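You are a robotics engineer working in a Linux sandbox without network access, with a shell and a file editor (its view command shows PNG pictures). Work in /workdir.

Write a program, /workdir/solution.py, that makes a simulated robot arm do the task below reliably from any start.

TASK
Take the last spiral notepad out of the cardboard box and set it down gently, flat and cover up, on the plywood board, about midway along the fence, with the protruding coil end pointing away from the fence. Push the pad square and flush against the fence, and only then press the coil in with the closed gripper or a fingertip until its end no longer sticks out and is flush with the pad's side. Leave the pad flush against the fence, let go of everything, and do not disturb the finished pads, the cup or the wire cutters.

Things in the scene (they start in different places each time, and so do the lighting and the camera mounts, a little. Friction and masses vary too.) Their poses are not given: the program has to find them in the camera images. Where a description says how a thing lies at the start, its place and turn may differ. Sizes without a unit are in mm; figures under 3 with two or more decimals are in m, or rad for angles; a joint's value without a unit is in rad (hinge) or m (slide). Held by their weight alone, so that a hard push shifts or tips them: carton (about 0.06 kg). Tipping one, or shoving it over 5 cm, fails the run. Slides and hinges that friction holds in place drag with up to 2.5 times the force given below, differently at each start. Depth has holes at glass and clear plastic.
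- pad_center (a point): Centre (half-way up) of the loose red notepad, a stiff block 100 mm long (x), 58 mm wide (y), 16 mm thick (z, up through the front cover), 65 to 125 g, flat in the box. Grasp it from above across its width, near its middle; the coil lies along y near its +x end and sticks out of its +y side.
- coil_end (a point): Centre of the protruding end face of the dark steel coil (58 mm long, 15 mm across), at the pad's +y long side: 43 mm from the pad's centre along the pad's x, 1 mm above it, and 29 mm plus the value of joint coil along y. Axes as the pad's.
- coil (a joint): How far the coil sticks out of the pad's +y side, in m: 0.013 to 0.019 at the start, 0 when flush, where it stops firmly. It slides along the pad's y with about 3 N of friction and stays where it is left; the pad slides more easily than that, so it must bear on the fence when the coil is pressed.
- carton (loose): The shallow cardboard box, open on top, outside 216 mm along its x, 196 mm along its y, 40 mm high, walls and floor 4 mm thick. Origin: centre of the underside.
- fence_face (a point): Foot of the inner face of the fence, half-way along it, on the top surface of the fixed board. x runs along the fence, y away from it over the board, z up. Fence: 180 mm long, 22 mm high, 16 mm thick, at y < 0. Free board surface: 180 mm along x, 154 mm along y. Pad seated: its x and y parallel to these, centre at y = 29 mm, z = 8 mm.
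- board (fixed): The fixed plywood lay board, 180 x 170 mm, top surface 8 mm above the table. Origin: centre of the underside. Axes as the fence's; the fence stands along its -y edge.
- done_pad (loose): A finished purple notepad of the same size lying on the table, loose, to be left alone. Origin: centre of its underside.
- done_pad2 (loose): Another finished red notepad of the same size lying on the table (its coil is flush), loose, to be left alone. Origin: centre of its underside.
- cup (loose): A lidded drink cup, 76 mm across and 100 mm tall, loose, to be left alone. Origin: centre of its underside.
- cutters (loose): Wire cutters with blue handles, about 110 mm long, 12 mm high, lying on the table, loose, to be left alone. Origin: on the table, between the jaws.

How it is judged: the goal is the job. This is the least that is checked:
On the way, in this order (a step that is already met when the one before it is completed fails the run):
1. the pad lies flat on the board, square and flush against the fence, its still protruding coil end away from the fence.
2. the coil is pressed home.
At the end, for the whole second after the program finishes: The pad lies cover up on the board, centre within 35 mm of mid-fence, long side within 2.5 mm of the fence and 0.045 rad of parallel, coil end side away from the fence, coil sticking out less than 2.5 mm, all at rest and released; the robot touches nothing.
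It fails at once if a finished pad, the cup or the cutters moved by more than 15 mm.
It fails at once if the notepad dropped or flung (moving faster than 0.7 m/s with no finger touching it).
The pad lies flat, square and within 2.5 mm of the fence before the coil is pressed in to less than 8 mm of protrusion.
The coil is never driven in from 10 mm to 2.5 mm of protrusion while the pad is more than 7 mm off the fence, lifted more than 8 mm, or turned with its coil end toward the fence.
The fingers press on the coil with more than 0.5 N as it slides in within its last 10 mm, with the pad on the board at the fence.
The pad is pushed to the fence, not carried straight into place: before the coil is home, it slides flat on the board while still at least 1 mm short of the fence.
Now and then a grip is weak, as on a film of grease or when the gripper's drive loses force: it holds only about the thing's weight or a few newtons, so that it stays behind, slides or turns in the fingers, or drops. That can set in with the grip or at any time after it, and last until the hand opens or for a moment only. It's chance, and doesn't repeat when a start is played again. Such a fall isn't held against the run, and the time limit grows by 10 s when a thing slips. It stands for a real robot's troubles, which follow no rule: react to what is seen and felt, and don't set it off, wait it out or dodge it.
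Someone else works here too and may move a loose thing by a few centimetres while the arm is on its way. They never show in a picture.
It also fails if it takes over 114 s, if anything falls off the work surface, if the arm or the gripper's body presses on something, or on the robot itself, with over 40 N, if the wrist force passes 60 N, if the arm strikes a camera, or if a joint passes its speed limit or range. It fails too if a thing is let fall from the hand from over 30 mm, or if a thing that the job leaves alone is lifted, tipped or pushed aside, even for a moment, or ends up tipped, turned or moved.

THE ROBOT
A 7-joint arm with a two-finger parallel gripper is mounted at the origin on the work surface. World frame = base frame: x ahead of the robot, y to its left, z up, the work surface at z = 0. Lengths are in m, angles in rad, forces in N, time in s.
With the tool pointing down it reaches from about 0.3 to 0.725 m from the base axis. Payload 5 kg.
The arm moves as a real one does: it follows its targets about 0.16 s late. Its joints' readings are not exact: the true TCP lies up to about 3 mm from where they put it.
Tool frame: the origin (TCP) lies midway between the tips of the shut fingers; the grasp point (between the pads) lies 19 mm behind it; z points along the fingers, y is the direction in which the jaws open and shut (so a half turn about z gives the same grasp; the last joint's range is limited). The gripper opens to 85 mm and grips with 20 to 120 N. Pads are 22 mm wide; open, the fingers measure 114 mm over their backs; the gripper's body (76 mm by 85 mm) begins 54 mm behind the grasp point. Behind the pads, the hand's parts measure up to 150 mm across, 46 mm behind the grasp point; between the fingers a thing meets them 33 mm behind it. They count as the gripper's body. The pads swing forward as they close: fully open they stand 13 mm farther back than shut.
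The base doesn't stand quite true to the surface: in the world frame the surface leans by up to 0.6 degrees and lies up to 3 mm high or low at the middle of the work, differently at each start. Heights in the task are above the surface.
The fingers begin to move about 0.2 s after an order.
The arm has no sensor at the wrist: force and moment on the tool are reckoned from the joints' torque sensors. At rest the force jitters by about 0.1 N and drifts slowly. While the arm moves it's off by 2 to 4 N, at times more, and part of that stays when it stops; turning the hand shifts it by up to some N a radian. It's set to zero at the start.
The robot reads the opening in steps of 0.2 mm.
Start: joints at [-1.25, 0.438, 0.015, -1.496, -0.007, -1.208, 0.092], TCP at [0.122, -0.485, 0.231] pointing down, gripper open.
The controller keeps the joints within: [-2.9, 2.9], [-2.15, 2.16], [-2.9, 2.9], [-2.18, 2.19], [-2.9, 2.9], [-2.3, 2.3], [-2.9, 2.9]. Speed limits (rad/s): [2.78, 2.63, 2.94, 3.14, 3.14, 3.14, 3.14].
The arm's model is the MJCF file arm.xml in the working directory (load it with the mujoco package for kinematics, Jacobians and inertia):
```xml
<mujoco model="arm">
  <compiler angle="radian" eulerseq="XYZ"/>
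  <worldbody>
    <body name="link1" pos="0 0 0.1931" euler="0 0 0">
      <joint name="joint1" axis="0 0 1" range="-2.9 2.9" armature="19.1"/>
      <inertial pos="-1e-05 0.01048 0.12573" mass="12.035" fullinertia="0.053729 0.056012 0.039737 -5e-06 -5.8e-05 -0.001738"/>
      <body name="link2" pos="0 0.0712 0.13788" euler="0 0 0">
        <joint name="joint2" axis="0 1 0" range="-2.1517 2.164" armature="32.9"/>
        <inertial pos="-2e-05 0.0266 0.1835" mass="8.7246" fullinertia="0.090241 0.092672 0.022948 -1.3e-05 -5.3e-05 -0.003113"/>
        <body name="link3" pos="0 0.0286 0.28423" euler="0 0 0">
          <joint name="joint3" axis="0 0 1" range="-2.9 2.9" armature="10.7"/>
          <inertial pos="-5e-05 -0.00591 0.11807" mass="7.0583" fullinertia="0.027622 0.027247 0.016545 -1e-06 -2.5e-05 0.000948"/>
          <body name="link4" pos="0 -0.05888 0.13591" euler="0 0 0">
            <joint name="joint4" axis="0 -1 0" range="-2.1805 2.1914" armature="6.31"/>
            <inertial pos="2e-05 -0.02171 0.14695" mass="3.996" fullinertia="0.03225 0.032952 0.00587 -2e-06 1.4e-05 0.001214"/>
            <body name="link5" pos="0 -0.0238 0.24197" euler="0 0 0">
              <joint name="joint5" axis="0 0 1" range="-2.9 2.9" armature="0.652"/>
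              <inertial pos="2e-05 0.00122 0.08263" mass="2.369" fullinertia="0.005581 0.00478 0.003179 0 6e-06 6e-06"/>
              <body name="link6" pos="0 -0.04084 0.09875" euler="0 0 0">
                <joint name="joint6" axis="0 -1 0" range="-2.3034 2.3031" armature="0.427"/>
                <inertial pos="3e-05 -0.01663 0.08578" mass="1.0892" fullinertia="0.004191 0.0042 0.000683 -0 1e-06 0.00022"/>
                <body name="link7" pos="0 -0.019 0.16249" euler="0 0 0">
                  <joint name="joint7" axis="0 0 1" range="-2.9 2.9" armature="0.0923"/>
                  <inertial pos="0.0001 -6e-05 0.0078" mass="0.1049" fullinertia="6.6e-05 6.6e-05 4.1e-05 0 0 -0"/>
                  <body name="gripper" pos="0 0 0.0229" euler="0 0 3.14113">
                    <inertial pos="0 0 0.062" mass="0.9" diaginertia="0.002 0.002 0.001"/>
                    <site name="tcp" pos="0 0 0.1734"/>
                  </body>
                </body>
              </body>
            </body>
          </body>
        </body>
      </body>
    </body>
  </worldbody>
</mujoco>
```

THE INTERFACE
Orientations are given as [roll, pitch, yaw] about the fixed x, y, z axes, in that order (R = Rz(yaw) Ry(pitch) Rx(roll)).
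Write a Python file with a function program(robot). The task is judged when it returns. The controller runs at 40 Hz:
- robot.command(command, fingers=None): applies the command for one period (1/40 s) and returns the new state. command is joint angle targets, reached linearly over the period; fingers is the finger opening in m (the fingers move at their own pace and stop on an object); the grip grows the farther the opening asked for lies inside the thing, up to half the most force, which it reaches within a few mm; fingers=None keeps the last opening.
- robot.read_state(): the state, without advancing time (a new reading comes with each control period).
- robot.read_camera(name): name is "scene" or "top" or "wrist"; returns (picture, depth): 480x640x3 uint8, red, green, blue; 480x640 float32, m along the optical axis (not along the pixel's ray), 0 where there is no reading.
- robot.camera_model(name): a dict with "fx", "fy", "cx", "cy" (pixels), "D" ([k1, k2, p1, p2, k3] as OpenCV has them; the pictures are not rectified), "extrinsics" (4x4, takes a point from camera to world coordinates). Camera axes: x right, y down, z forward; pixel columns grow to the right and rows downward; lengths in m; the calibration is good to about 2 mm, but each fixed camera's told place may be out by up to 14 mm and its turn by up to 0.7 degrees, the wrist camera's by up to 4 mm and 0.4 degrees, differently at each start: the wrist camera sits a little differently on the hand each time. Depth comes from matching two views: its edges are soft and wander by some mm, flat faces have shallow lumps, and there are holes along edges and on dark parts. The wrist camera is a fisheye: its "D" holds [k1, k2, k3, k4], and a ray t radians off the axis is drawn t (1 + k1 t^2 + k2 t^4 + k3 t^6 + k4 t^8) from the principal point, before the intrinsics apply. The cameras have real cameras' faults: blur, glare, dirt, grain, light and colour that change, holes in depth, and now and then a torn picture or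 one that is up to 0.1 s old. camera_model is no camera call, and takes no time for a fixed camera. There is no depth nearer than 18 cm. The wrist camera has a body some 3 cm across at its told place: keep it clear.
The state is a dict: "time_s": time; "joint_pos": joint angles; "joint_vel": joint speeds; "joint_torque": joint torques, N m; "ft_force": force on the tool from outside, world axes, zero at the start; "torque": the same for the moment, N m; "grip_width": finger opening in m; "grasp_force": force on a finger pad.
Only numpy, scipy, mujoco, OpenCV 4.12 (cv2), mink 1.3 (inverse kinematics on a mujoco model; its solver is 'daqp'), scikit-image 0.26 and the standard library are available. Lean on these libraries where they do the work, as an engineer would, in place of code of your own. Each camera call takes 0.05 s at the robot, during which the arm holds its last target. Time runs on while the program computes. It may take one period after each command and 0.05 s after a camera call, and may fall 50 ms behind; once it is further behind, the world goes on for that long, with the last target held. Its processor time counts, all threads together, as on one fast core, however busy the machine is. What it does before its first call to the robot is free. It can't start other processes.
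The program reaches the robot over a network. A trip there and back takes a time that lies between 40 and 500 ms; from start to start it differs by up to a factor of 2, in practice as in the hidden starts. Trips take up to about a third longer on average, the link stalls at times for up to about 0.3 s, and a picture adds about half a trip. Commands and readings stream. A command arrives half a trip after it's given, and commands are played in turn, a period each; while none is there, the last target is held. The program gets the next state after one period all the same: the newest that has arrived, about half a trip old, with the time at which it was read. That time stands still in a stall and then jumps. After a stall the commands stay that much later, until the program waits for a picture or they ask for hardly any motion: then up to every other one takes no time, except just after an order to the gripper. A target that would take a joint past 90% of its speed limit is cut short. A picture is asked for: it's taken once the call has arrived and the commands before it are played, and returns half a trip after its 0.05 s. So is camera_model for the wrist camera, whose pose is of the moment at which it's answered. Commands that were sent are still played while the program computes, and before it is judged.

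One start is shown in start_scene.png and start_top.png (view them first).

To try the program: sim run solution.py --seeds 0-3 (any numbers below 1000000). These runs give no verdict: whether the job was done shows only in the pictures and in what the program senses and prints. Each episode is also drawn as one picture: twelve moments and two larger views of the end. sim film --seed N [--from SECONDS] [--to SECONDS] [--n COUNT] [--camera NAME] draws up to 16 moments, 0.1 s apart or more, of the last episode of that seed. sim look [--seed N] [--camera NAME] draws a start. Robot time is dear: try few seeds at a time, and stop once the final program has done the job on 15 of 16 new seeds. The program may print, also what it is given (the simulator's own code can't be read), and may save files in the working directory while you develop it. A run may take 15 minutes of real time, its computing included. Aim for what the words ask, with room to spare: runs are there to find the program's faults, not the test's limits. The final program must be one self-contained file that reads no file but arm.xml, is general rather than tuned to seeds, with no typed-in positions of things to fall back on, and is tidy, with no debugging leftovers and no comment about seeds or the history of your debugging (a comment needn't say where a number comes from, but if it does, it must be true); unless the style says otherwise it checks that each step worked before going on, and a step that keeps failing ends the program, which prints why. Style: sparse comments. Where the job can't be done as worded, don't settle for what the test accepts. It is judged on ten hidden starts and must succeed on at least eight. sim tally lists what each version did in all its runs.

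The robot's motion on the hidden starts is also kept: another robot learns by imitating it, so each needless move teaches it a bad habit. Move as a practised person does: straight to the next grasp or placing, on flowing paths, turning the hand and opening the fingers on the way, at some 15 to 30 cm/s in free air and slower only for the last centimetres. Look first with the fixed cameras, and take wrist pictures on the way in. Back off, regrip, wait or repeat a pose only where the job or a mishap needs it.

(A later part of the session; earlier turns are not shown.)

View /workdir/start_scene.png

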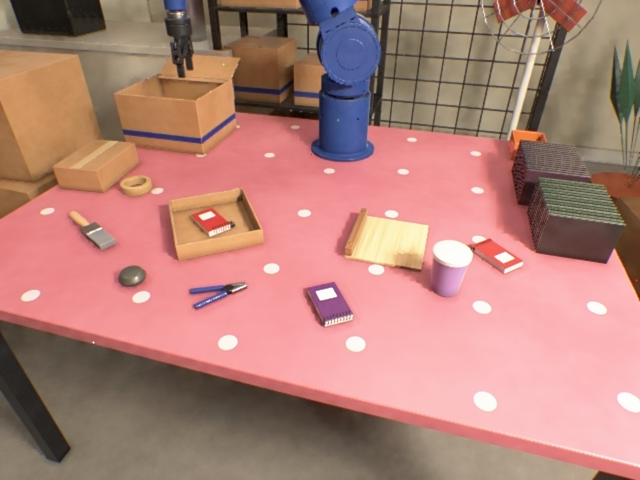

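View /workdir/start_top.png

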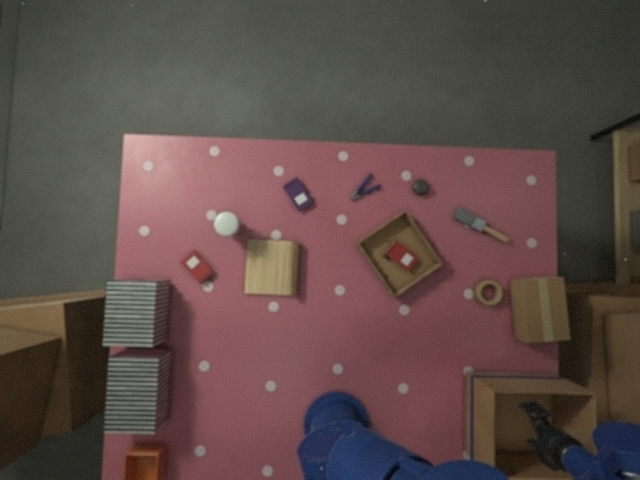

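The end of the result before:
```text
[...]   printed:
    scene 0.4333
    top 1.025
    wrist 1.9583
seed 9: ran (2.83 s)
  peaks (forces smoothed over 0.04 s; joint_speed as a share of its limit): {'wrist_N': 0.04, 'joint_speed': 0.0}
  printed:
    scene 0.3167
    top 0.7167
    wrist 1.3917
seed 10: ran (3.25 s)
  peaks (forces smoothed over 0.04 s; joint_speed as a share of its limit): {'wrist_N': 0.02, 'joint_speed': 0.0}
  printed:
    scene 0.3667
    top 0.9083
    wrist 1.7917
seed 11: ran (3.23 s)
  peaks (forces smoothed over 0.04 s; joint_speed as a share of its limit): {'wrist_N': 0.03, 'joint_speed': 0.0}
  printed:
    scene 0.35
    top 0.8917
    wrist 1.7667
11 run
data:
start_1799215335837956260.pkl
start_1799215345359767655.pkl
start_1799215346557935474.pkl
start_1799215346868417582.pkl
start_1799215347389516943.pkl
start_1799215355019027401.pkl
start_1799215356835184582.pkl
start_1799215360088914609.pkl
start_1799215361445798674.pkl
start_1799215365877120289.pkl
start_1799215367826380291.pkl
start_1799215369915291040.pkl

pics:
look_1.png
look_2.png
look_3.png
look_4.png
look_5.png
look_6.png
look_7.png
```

```bash
cd /workdir; cat > util.py <<'E'
import numpy as np, pickle, glob, cv2
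def starts(): return [pickle.load(open(f,'rb')) for f in sorted(glob.glob('data/start_*.pkl'))]
def cloud(dep,m,fish=False):
    v,u=np.mgrid[:480,:640].astype(np.float32)
    K=np.array([[m['fx'],0,m['cx']],[0,m['fy'],m['cy']],[0,0,1]])
    p=np.stack([u,v],-1).reshape(-1,1,2)
    r=(cv2.fisheye.undistortPoints(p,K,np.array(m['D'])) if fish else cv2.undistortPoints(p,K,np.array(m['D']))).reshape(480,640,2)
    P=np.concatenate([r,np.ones((480,640,1))],-1)*dep[...,None]
    E=m['extrinsics']; return P@E[:3,:3].T+E[:3,3]
def cm(z,a,b): return cv2.applyColorMap(np.uint8(np.clip((z-a)/(b-a),0,1)*255),cv2.COLORMAP_TURBO)
E
python -c "
from util import *
S=starts()
rows=[]
for d in S[:3]:
  r=[]
  for n in ('scene','top'):
    im,dep,m=d[n];P=cloud(dep,m);c=cm(P[...,2],-.02,.06);c[dep==0]=0;r.append(c)
  r.append(d['top'][0][...,::-1])
  rows.append(np.hstack(r))
cv2.imwrite('m.png',np.vstack(rows))
import mujoco
M=mujoco.MjModel.from_xml_path('arm.xml');D=mujoco.MjData(M)
np.set_printoptions(precision=4,suppress=True)
for d in S:
  D.qpos[:]=d['state']['joint_pos'];mujoco.mj_kinematics(M,D);T=np.eye(4);T[:3,:3]=D.site_xmat[0].reshape(3,3);T[:3,3]=D.site_xpos[0]
  X=np.linalg.inv(T)@d['wrist'][2]['extrinsics'];print(X[:3,3],cv2.Rodrigues(X[:3,:3])[0].ravel(),d['wrist'][2]['fx'],d['scene'][2]['extrinsics'][:3,3])
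print(T,X)
"
```

View /workdir/m.png

```text
[ 0.0836 -0.0076 -0.1427] [-0.2602 -0.2611  1.5551] 213.91 [1.3542 0.2751 0.6299]
[ 0.0836 -0.0076 -0.1427] [-0.2602 -0.2611  1.5551] 213.91 [1.3666 0.2758 0.6118]
[ 0.0836 -0.0076 -0.1427] [-0.2602 -0.2611  1.5552] 213.91 [1.373  0.3013 0.6105]
[ 0.0836 -0.0076 -0.1427] [-0.2602 -0.2611  1.5552] 213.91 [1.3697 0.287  0.6063]
[ 0.0836 -0.0076 -0.1428] [-0.2602 -0.2611  1.5551] 213.91 [1.3651 0.2598 0.5736]
[ 0.0836 -0.0076 -0.1428] [-0.2602 -0.2611  1.5552] 213.91 [1.3643 0.2662 0.6094]
[ 0.0836 -0.0077 -0.1427] [-0.2602 -0.2611  1.5551] 213.91 [1.362  0.2785 0.615 ]
[ 0.0836 -0.0076 -0.1428] [-0.2602 -0.261   1.5551] 213.91 [1.3434 0.2633 0.5886]
[ 0.0836 -0.0076 -0.1427] [-0.2603 -0.2611  1.5551] 213.91 [1.394  0.2831 0.5783]
[ 0.0836 -0.0076 -0.1427] [-0.2603 -0.2612  1.5552] 213.91 [1.3607 0.2921 0.5885]
[ 0.0836 -0.0076 -0.1428] [-0.2602 -0.2611  1.5551] 213.91 [1.3612 0.2884 0.6054]
[ 0.0836 -0.0076 -0.1428] [-0.2602 -0.2611  1.5551] 213.91 [1.345  0.2991 0.6046]
[[ 0.2434 -0.9699 -0.0003  0.1216]
 [-0.9699 -0.2434  0.0013 -0.4846]
 [-0.0013 -0.     -1.      0.2308]
 [ 0.      0.      0.      1.    ]] [[-0.0002 -0.9454 -0.326   0.0836]
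 [ 1.      0.     -0.0006 -0.0076]
 [ 0.0005 -0.326   0.9454 -0.1428]
 [ 0.      0.      0.      1.    ]]
```

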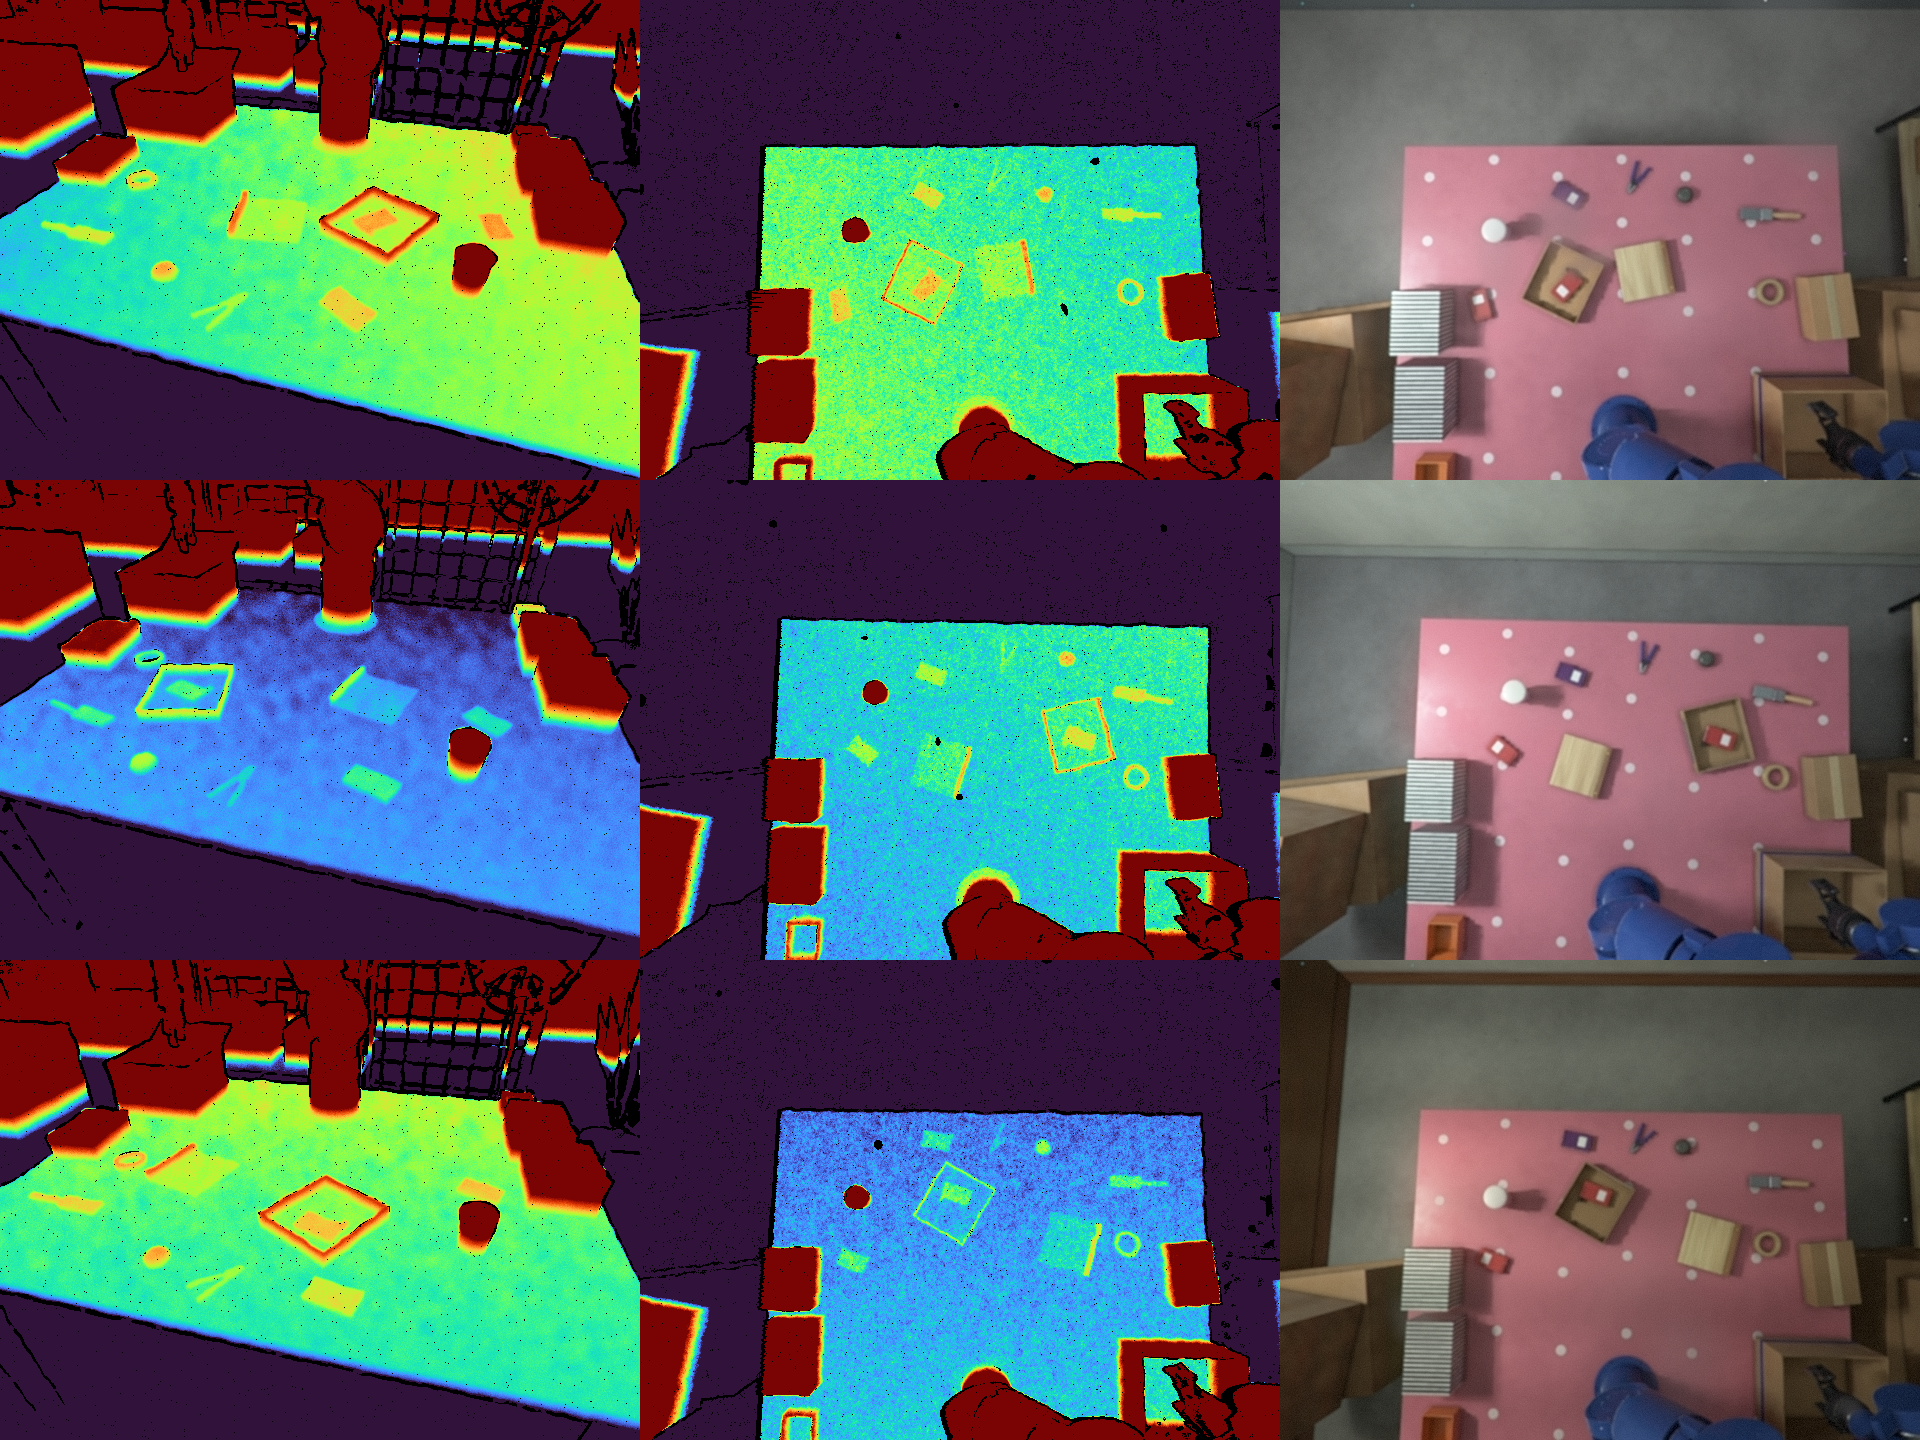

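```bash
cd /workdir; cat >> util.py <<'E'
def plane(P,ok):
    Q=P[ok&(P[...,0]>.2)&(P[...,0]<.85)&(abs(P[...,1])<.55)&(abs(P[...,2])<.05)][::5]
    A=np.c_[Q[:,:2],np.ones(len(Q))];c=np.array([0,0,np.median(Q[:,2])])
    for t in (.015,.008,.005,.004,.003):
        k=abs(A@c-Q[:,2])<t;c=np.linalg.lstsq(A[k],Q[k,2],rcond=None)[0]
    return c
def proj(P,m,fish=False):
    E=m['extrinsics'];Q=(P.reshape(-1,3)-E[:3,3])@E[:3,:3]
    K=np.array([[m['fx'],0,m['cx']],[0,m['fy'],m['cy']],[0,0,1]])
    if fish: uv=cv2.fisheye.distortPoints((Q[:,:2]/Q[:,2:]).reshape(-1,1,2),K,np.array(m['D']))
    else: uv=cv2.projectPoints(Q,np.zeros(3),np.zeros(3),K,np.array(m['D']))[0]
    return uv.reshape(*P.shape[:-1],2).astype(np.float32)
E
python -c "
from util import *
S=starts()
rows=[]
for d in S:
  r=[]
  for n in ('scene','top'):
    im,dep,m=d[n];P=cloud(dep,m);c=plane(P,dep>0);print(n,c.round(4),end=' ')
    X,Y=np.mgrid[.75:.25:-.002,.45:-.5:-.002]
    uv=proj(np.stack([X,Y,c[0]*X+c[1]*Y+c[2]+.02],-1),m)
    r.append(cv2.remap(im,uv,None,cv2.INTER_CUBIC)[...,::-1])
  print()
  rows.append(np.hstack(r))
cv2.imwrite('m.png',np.hstack([np.vstack(rows[:6]),np.vstack(rows[6:])]))
"
```

View /workdir/m.png

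```text
scene [-0.0093  0.014   0.0189] top [-0.0032  0.0076  0.0127] 
scene [ 0.0127 -0.001  -0.0151] top [ 0.0083 -0.0052  0.0004] 
scene [-0.0118 -0.001   0.0198] top [-0.0096 -0.0007  0.0009] 
scene [ 0.0023  0.0184 -0.0141] top [0.006  0.0093 0.0023] 
scene [-0.0069  0.0054 -0.0057] top [-0.0112  0.0093 -0.0021] 
scene [-0.0055  0.0036  0.0089] top [-0.0005  0.0088 -0.0077] 
scene [-0.0028  0.0033  0.0052] top [-0.0065 -0.0065  0.0068] 
scene [-0.0024  0.012   0.0051] top [ 0.013   0.0069 -0.0068] 
scene [ 0.0031 -0.0092 -0.0068] top [-0.0033 -0.0007  0.0057] 
scene [-0.0034  0.0051 -0.0048] top [-0.0048 -0.0054  0.0025] 
scene [-0.0007  0.009  -0.0004] top [-0.01    0.013   0.0077] 
scene [-0.0025 -0.006   0.0022] top [-0.0036 -0.0042  0.002 ]
```

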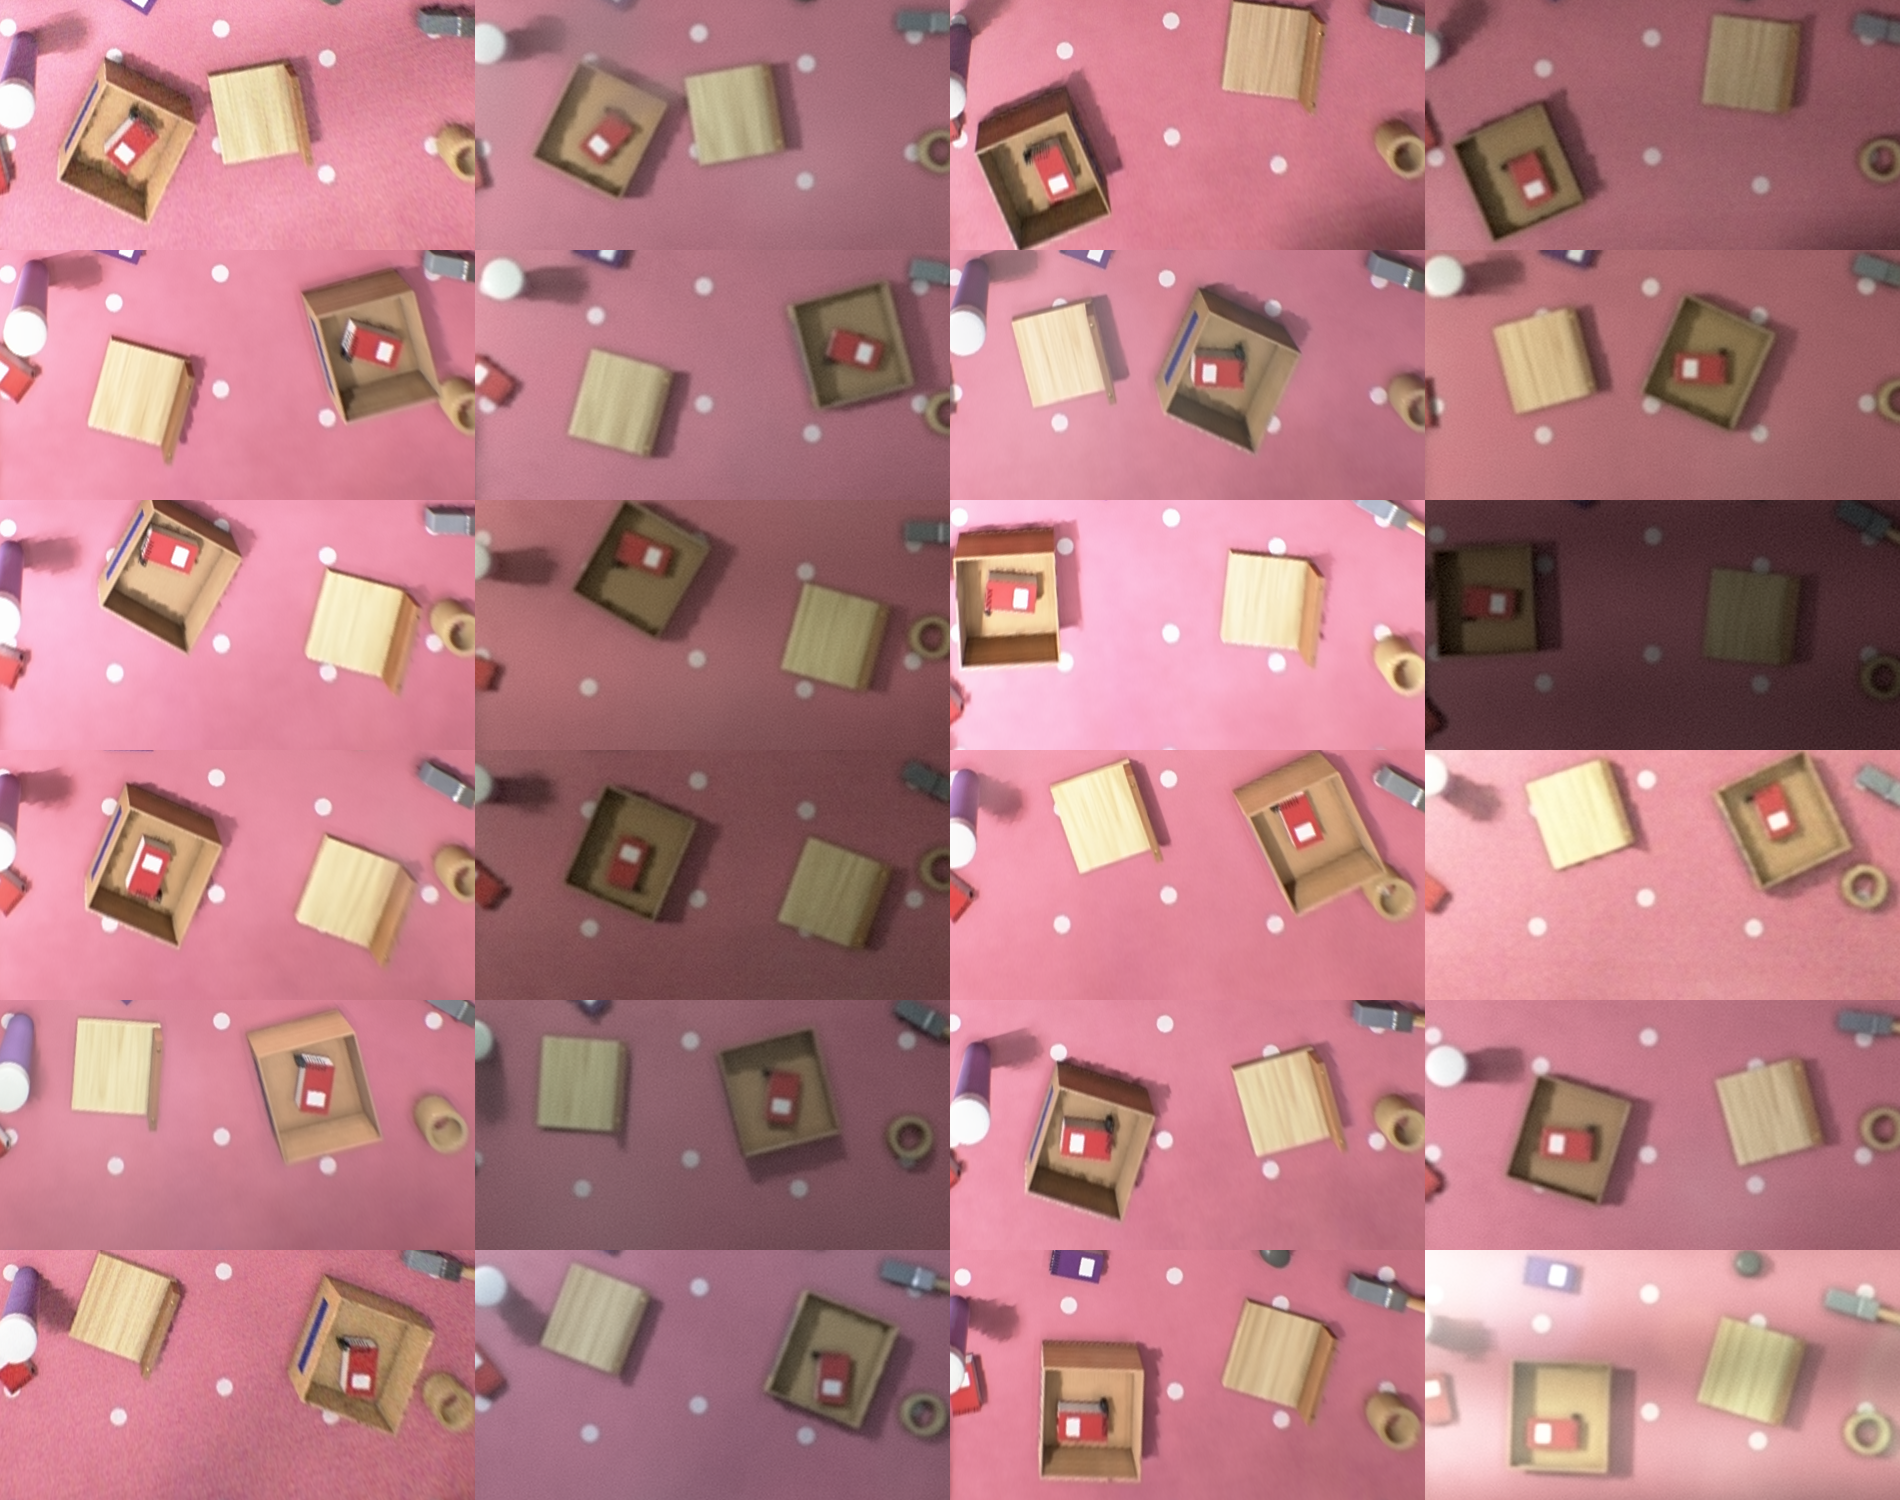

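```bash
cd /workdir; python -c "
from util import *
S=starts()
R=[cv2.resize((255*(d['wrist'][0][270:400,190:470,::-1]/255)**.6).astype(np.uint8),None,fx=2.2,fy=2.2,interpolation=cv2.INTER_CUBIC) for d in S]
d=S[0]['wrist'][1]
R[-1]=cv2.resize(cm(d,0,.5),R[0].shape[1::-1])
cv2.imwrite('m.png',np.vstack([np.hstack(R[i:i+3]) for i in range(0,12,3)]))
"
```

View /workdir/m.png

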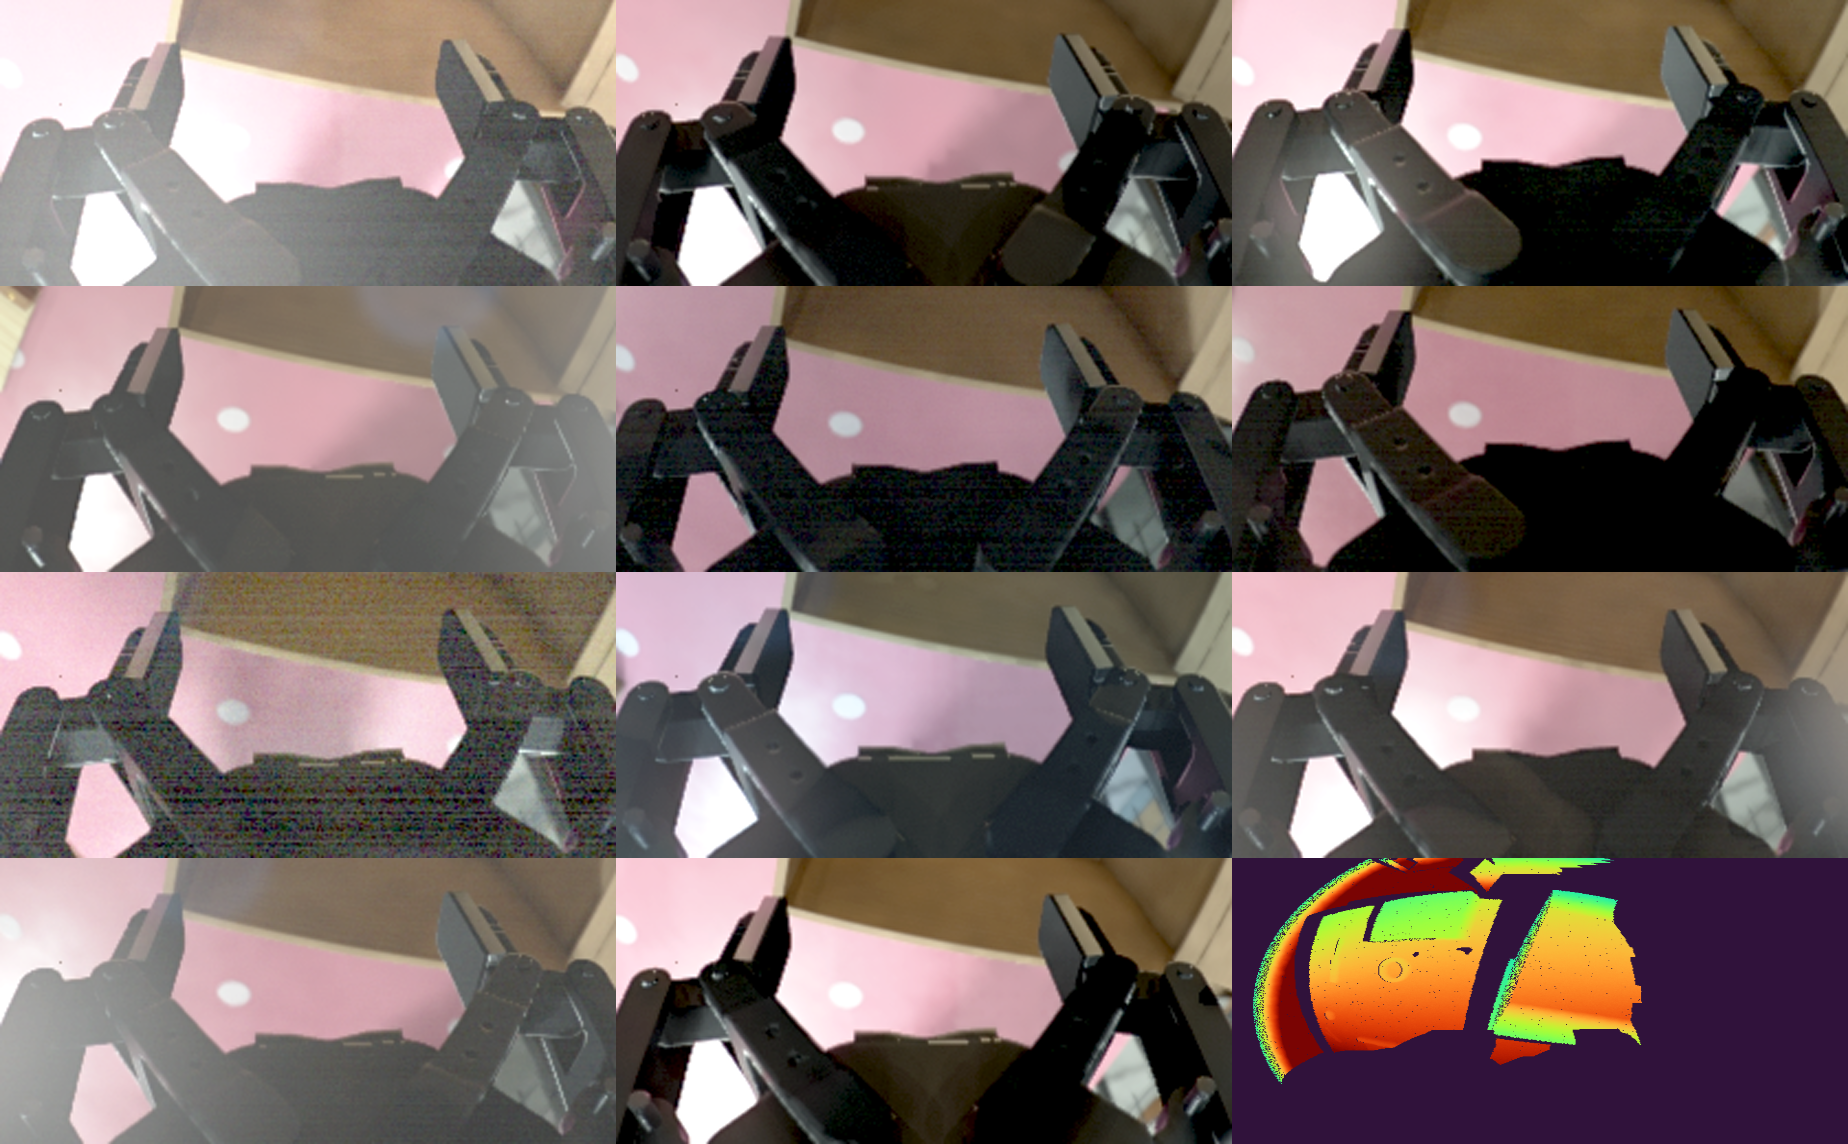

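```bash
cd /workdir; cat > vis.py <<'E'
import cv2
import numpy as np

PAD_L, PAD_W, PAD_T = 0.100, 0.058, 0.016
CARTON_L, CARTON_W, CARTON_H, CARTON_T = 0.216, 0.196, 0.040, 0.004
BOARD_L, BOARD_W, BOARD_T = 0.180, 0.154, 0.008
FENCE_T, FENCE_H = 0.016, 0.022

def rz(a):
    c, s = np.cos(a), np.sin(a)
    return np.array([[c, -s, 0], [s, c, 0], [0, 0, 1.0]])

class Lens:
    def __init__(self, model):
        self.K = np.array([[model["fx"], 0, model["cx"]], [0, model["fy"], model["cy"]], [0, 0, 1]])
        self.D = np.array(model["D"], float)
        self.fisheye = len(self.D) == 4
        v, u = np.mgrid[:480, :640]
        px = np.stack([u, v], -1).reshape(-1, 1, 2).astype(np.float32)
        xy = (cv2.fisheye if self.fisheye else cv2).undistortPoints(px, self.K, self.D).reshape(480, 640, 2)
        self.rays = np.dstack([xy, np.ones((480, 640), np.float32)])
E
cat > t1.py <<'E'
from util import *
from vis import *
import time
G=.003
def hmap(im,dep,m):
    P=cloud(dep,m);ok=dep>0;c=plane(P,ok)
    P=P[ok];h=P[:,2]-P[:,:2]@c[:2]-c[2];col=im[ok].astype(np.float32)
    i=np.rint((P[:,0]-.15)/G).astype(int);j=np.rint((P[:,1]+.6)/G).astype(int)
    k=(i>=0)&(i<250)&(j>=0)&(j<400)&(h>-.02)
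    idx=(i*400+j)[k]
    n=np.bincount(idx,minlength=100000).reshape(250,400).astype(np.float32)
    f=lambda w:cv2.GaussianBlur(np.bincount(idx,w[k],100000).reshape(250,400).astype(np.float32),(0,0),.7)/(cv2.GaussianBlur(n,(0,0),.7)+1e-6)
    return f(h),np.dstack([f(col[:,q]) for q in range(3)])
rows=[]
for d in starts()[:5]:
    r=[]
    for n in ('top','scene'):
        H,C=hmap(*d[n]);r+=[cm(H,-.005,.045),C[...,::-1].astype(np.uint8)]
    rows.append(np.hstack(r))
cv2.imwrite('m.png',np.vstack(rows))
E
python t1.py
```

View /workdir/m.png

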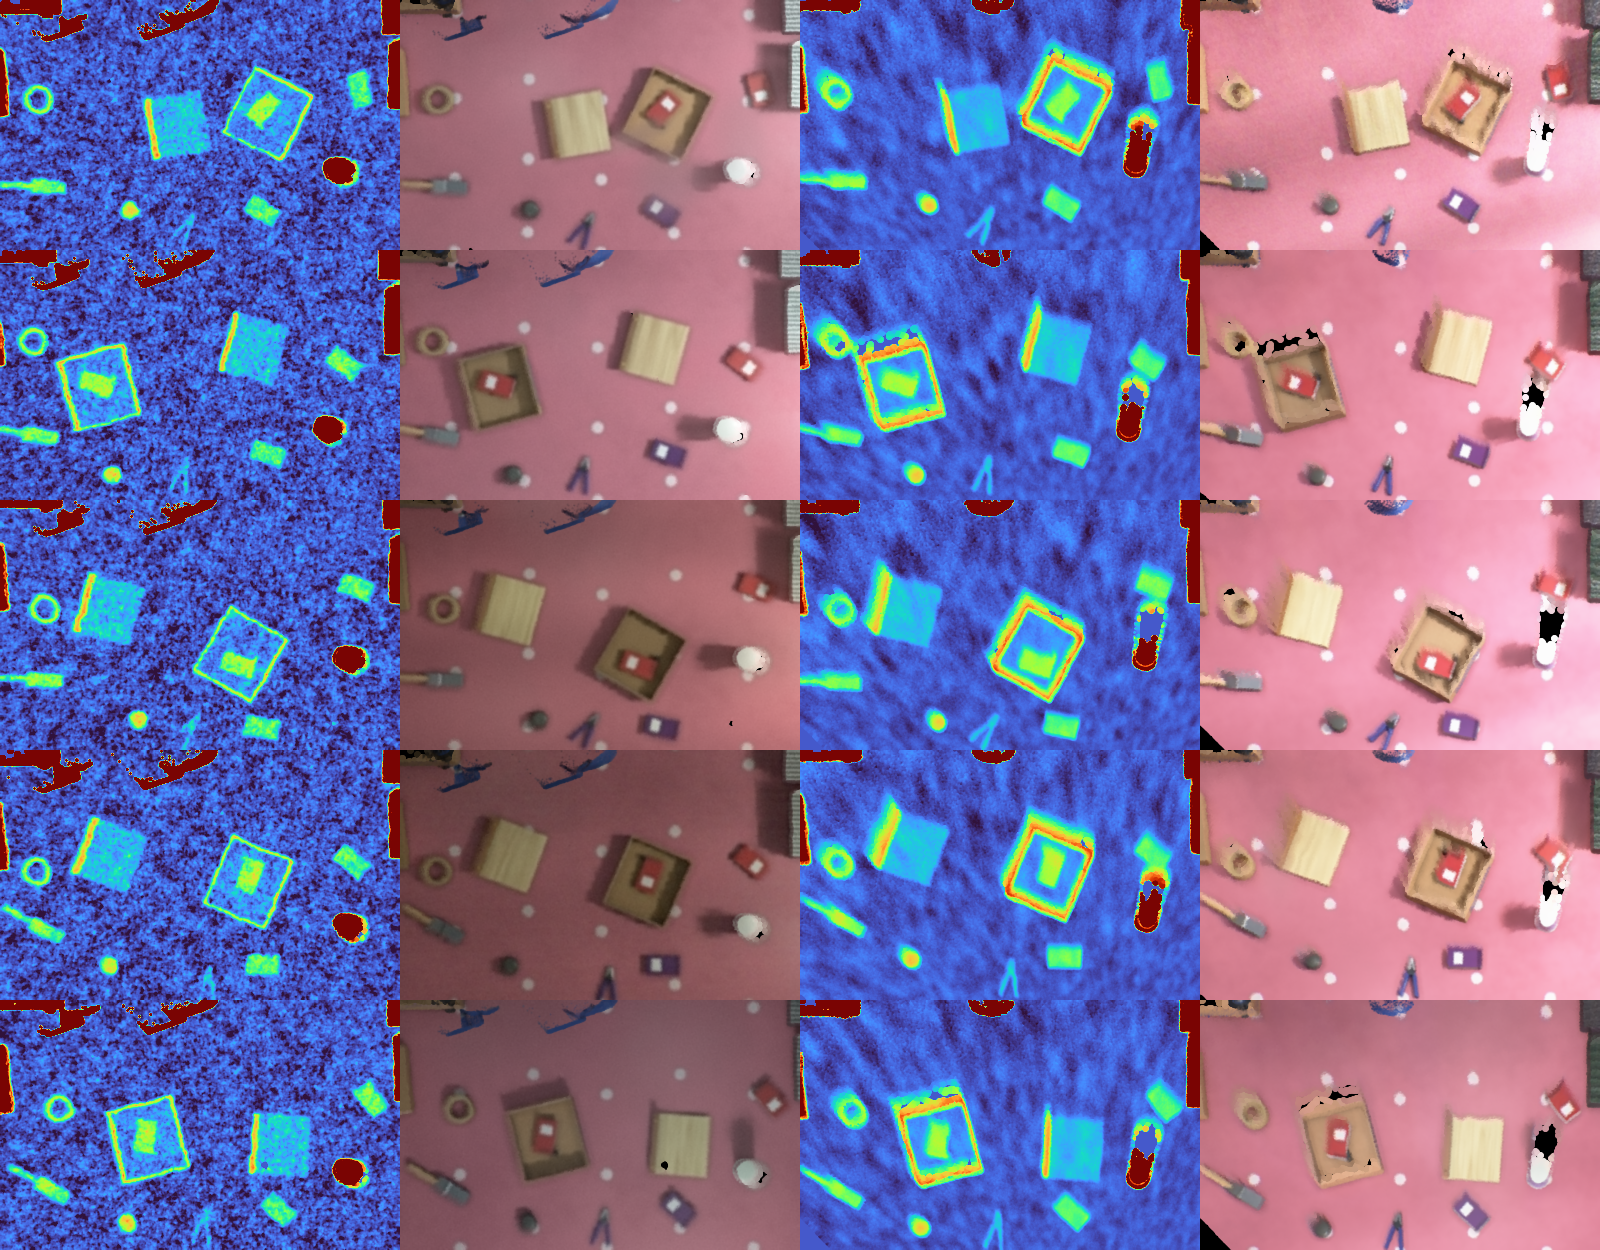

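```bash
cd /workdir; cat >> vis.py <<'E'

    def project(self, pts):
        z = np.maximum(pts[:, 2:], 1e-3)
        if self.fisheye:
            return cv2.fisheye.distortPoints((pts[:, :2] / z)[:, None], self.K, self.D)[:, 0]
        return cv2.projectPoints(pts, np.zeros(3), np.zeros(3), self.K, self.D)[0][:, 0]


class View:
    def __init__(self, lens, pose, rgb, depth):
        self.lens, self.pose, self.rgb = lens, pose, rgb.astype(np.float32)
        ok = (depth > 0) & (lens.rays[..., 0] ** 2 + lens.rays[..., 1] ** 2 < 5)
        self.points = (lens.rays[ok] * depth[ok][:, None]) @ pose[:3, :3].T + pose[:3, 3]
        self.colours = self.rgb[ok]
        self.table = self.fit_table()
        self.heights = self.points[:, 2] - self.table_z(self.points)

    def fit_table(self):
        p = self.points[::7]
        p = p[(abs(p[:, 2]) < 0.05) & (p[:, 0] > 0.15) & (p[:, 0] < 0.9) & (abs(p[:, 1]) < 0.6)]
        A = np.c_[p[:, :2], np.ones(len(p))]
        c = np.array([0, 0, np.median(p[:, 2])])
        for band in (0.015, 0.008, 0.005, 0.004, 0.003):
            k = abs(A @ c - p[:, 2]) < band
            c = np.linalg.lstsq(A[k], p[k, 2], rcond=None)[0]
        return c

    def table_z(self, p):
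        return p[..., :2] @ self.table[:2] + self.table[2]

    def plan(self, centre, half, cell):
        n = np.rint(2 * np.asarray(half) / cell).astype(int)
        origin = np.asarray(centre[:2]) - half
        ij = np.rint((self.points[:, :2] - origin) / cell).astype(int)
        k = (ij >= 0).all(1) & (ij < n).all(1) & (self.heights > -0.02)
        idx = ij[k] @ [n[1], 1]
        def splat(w):
            return cv2.GaussianBlur(np.bincount(idx, w, n.prod()).reshape(n).astype(np.float32), (0, 0), 0.7)
        count = splat(None) + 1e-6
        r, g, b = self.colours[k].T
        height = splat(self.heights[k]) / count
        red = splat((r - g) / (r + g + 10)) / count
        return origin, height, red

def box(x, y, cx, cy, lx, ly, soft=0.004):
    return np.clip(np.minimum(lx / 2 - abs(x - cx), ly / 2 - abs(y - cy)) / soft + 0.5, 0, 1)

def carton_shape(x, y):
    return box(x, y, 0, 0, CARTON_L + 0.006, CARTON_W + 0.006) - 0.85 * box(x, y, 0, 0, CARTON_L - 0.014, CARTON_W - 0.014)

def board_shape(x, y):
    y = y + (BOARD_W - FENCE_T) / 2
    return (BOARD_T * box(x, y, 0, (BOARD_W - FENCE_T) / 2, BOARD_L, BOARD_W + FENCE_T) + 0.8 * FENCE_H * box(x, y, 0, -FENCE_T / 2, BOARD_L, FENCE_T))

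def pad_shape(x, y):
    return box(x, y, 0, 0, PAD_L, PAD_W) - 1.2 * box(x, y, -0.018, 0, 0.032, 0.034)

def match(image, origin, cell, shape, radius, yaws):
    n = int(radius / cell)
    u, v = np.mgrid[-n:n + 1, -n:n + 1] * cell
    best = (-1, None, None)
    for yaw in yaws:
        c, s = np.cos(yaw), np.sin(yaw)
        template = shape(c * u + s * v, c * v - s * u).astype(np.float32)
        _, score, _, (j, i) = cv2.minMaxLoc(cv2.matchTemplate(image, template, cv2.TM_CCOEFF_NORMED))
        if score > best[0]:
            best = (score, origin + (np.array([i, j]) + n) * cell, yaw)
    return best
E
cat > t1.py <<'E'
from util import *
from vis import *
import time
np.set_printoptions(precision=3,suppress=True)
for d in starts():
    for n in ('top','scene'):
        L=Lens(d[n][2]);t=time.process_time()
        V=View(L,d[n][2]['extrinsics'],*d[n][:2])
        o,H,R=V.plan((.52,0),(.38,.6),.005);H=np.clip(H,0,.04)
        c=match(H,o,.005,carton_shape,.14,np.arange(0,np.pi,.07))
        b=match(np.minimum(H,.03),o,.005,board_shape,.125,np.arange(-np.pi,np.pi,.1))
        o,H,R=V.plan(c[1],(.15,.15),.003)
        p=match(R*np.clip(H/.01,0,1),o,.003,pad_shape,.06,np.arange(-np.pi,np.pi,.1))
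        print(n.ljust(5),*['| %.2f %s %5.2f'%q for q in (c,b,p)],'%.2f'%(time.process_time()-t))
E
python t1.py
```

```text
top   | 0.64 [0.49  0.205]  2.66 | 0.92 [ 0.525 -0.07 ]  0.16 | 0.90 [0.472 0.19 ] -0.84 0.92
scene | 0.60 [0.46 0.2 ]  2.73 | 0.84 [ 0.505 -0.075]  0.16 | 0.86 [0.451 0.188] -0.74 0.80
top   | 0.66 [ 0.56  -0.305]  0.28 | 0.92 [0.445 0.16 ] -0.24 | 0.89 [ 0.551 -0.311]  1.26 0.78
scene | 0.57 [ 0.55 -0.3 ]  0.28 | 0.84 [0.44  0.165] -0.24 | 0.86 [ 0.55  -0.303]  1.26 0.64
top   | 0.64 [0.61 0.12]  2.59 | 0.89 [ 0.475 -0.275] -0.24 | 0.88 [0.643 0.114]  1.26 0.68
scene | 0.61 [0.6  0.11]  2.66 | 0.73 [ 0.475 -0.29 ] -0.24 | 0.88 [0.642 0.107]  1.26 0.68
top   | 0.63 [0.545 0.145]  2.73 | 0.89 [ 0.46  -0.275] -0.34 | 0.88 [0.524 0.145]  2.86 0.79
scene | 0.59 [0.51  0.145]  2.73 | 0.70 [ 0.435 -0.275] -0.34 | 0.86 [0.504 0.148]  2.86 0.83
top   | 0.64 [ 0.57  -0.155]  0.28 | 0.89 [0.58 0.24] -0.04 | 0.89 [ 0.555 -0.167] -0.14 0.70
scene | 0.59 [ 0.57 -0.18]  0.28 | 0.90 [0.595 0.215] -0.04 | 0.85 [ 0.567 -0.189] -0.14 0.61
top   | 0.67 [ 0.535 -0.265]  2.73 | 0.91 [0.615 0.21 ] -0.34 | 0.89 [ 0.493 -0.268] -0.14 0.62
scene | 0.58 [ 0.53  -0.275]  2.80 | 0.84 [0.61 0.2 ] -0.34 | 0.85 [ 0.503 -0.278] -0.14 0.67
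top   | 0.65 [0.405 0.265]  0.42 | 0.90 [ 0.625 -0.205] -0.14 | 0.87 [0.39  0.238]  0.36 0.66
scene | 0.58 [0.4   0.265]  0.42 | 0.79 [ 0.63  -0.205] -0.14 | 0.87 [0.4   0.241]  0.36 0.69
top   | 0.69 [ 0.525 -0.115]  2.73 | 0.91 [0.53 0.21]  0.26 | 0.89 [ 0.513 -0.1  ] -1.64 0.64
scene | 0.58 [ 0.5  -0.11]  2.73 | 0.92 [0.525 0.225]  0.26 | 0.84 [ 0.497 -0.089] -1.74 0.67
top   | 0.68 [0.55 0.33]  0.07 | 0.90 [ 0.52  -0.205] -0.14 | 0.90 [0.544 0.324]  1.56 0.66
scene | 0.54 [0.545 0.335]  0.07 | 0.78 [ 0.52  -0.205] -0.04 | 0.85 [0.551 0.329]  1.46 0.60
top   | 0.64 [ 0.61  -0.265]  0.42 | 0.89 [0.625 0.14 ]  0.36 | 0.89 [ 0.628 -0.25 ]  0.36 0.60
scene | 0.53 [ 0.575 -0.275]  0.42 | 0.91 [0.595 0.135]  0.36 | 0.86 [ 0.605 -0.254]  0.36 0.71
top   | 0.65 [0.47  0.165]  2.87 | 0.89 [ 0.525 -0.24 ]  0.26 | 0.89 [0.461 0.168] -1.64 0.68
scene | 0.59 [0.46 0.17]  2.87 | 0.85 [ 0.53  -0.235]  0.26 | 0.85 [0.457 0.179] -1.74 0.67
top   | 0.64 [0.42  0.185]  3.08 | 0.89 [ 0.51  -0.205] -0.34 | 0.87 [0.381 0.197] -1.64 0.69
scene | 0.57 [0.42 0.17]  0.00 | 0.74 [ 0.515 -0.22 ] -0.24 | 0.84 [0.39  0.185] -1.64 0.69
```

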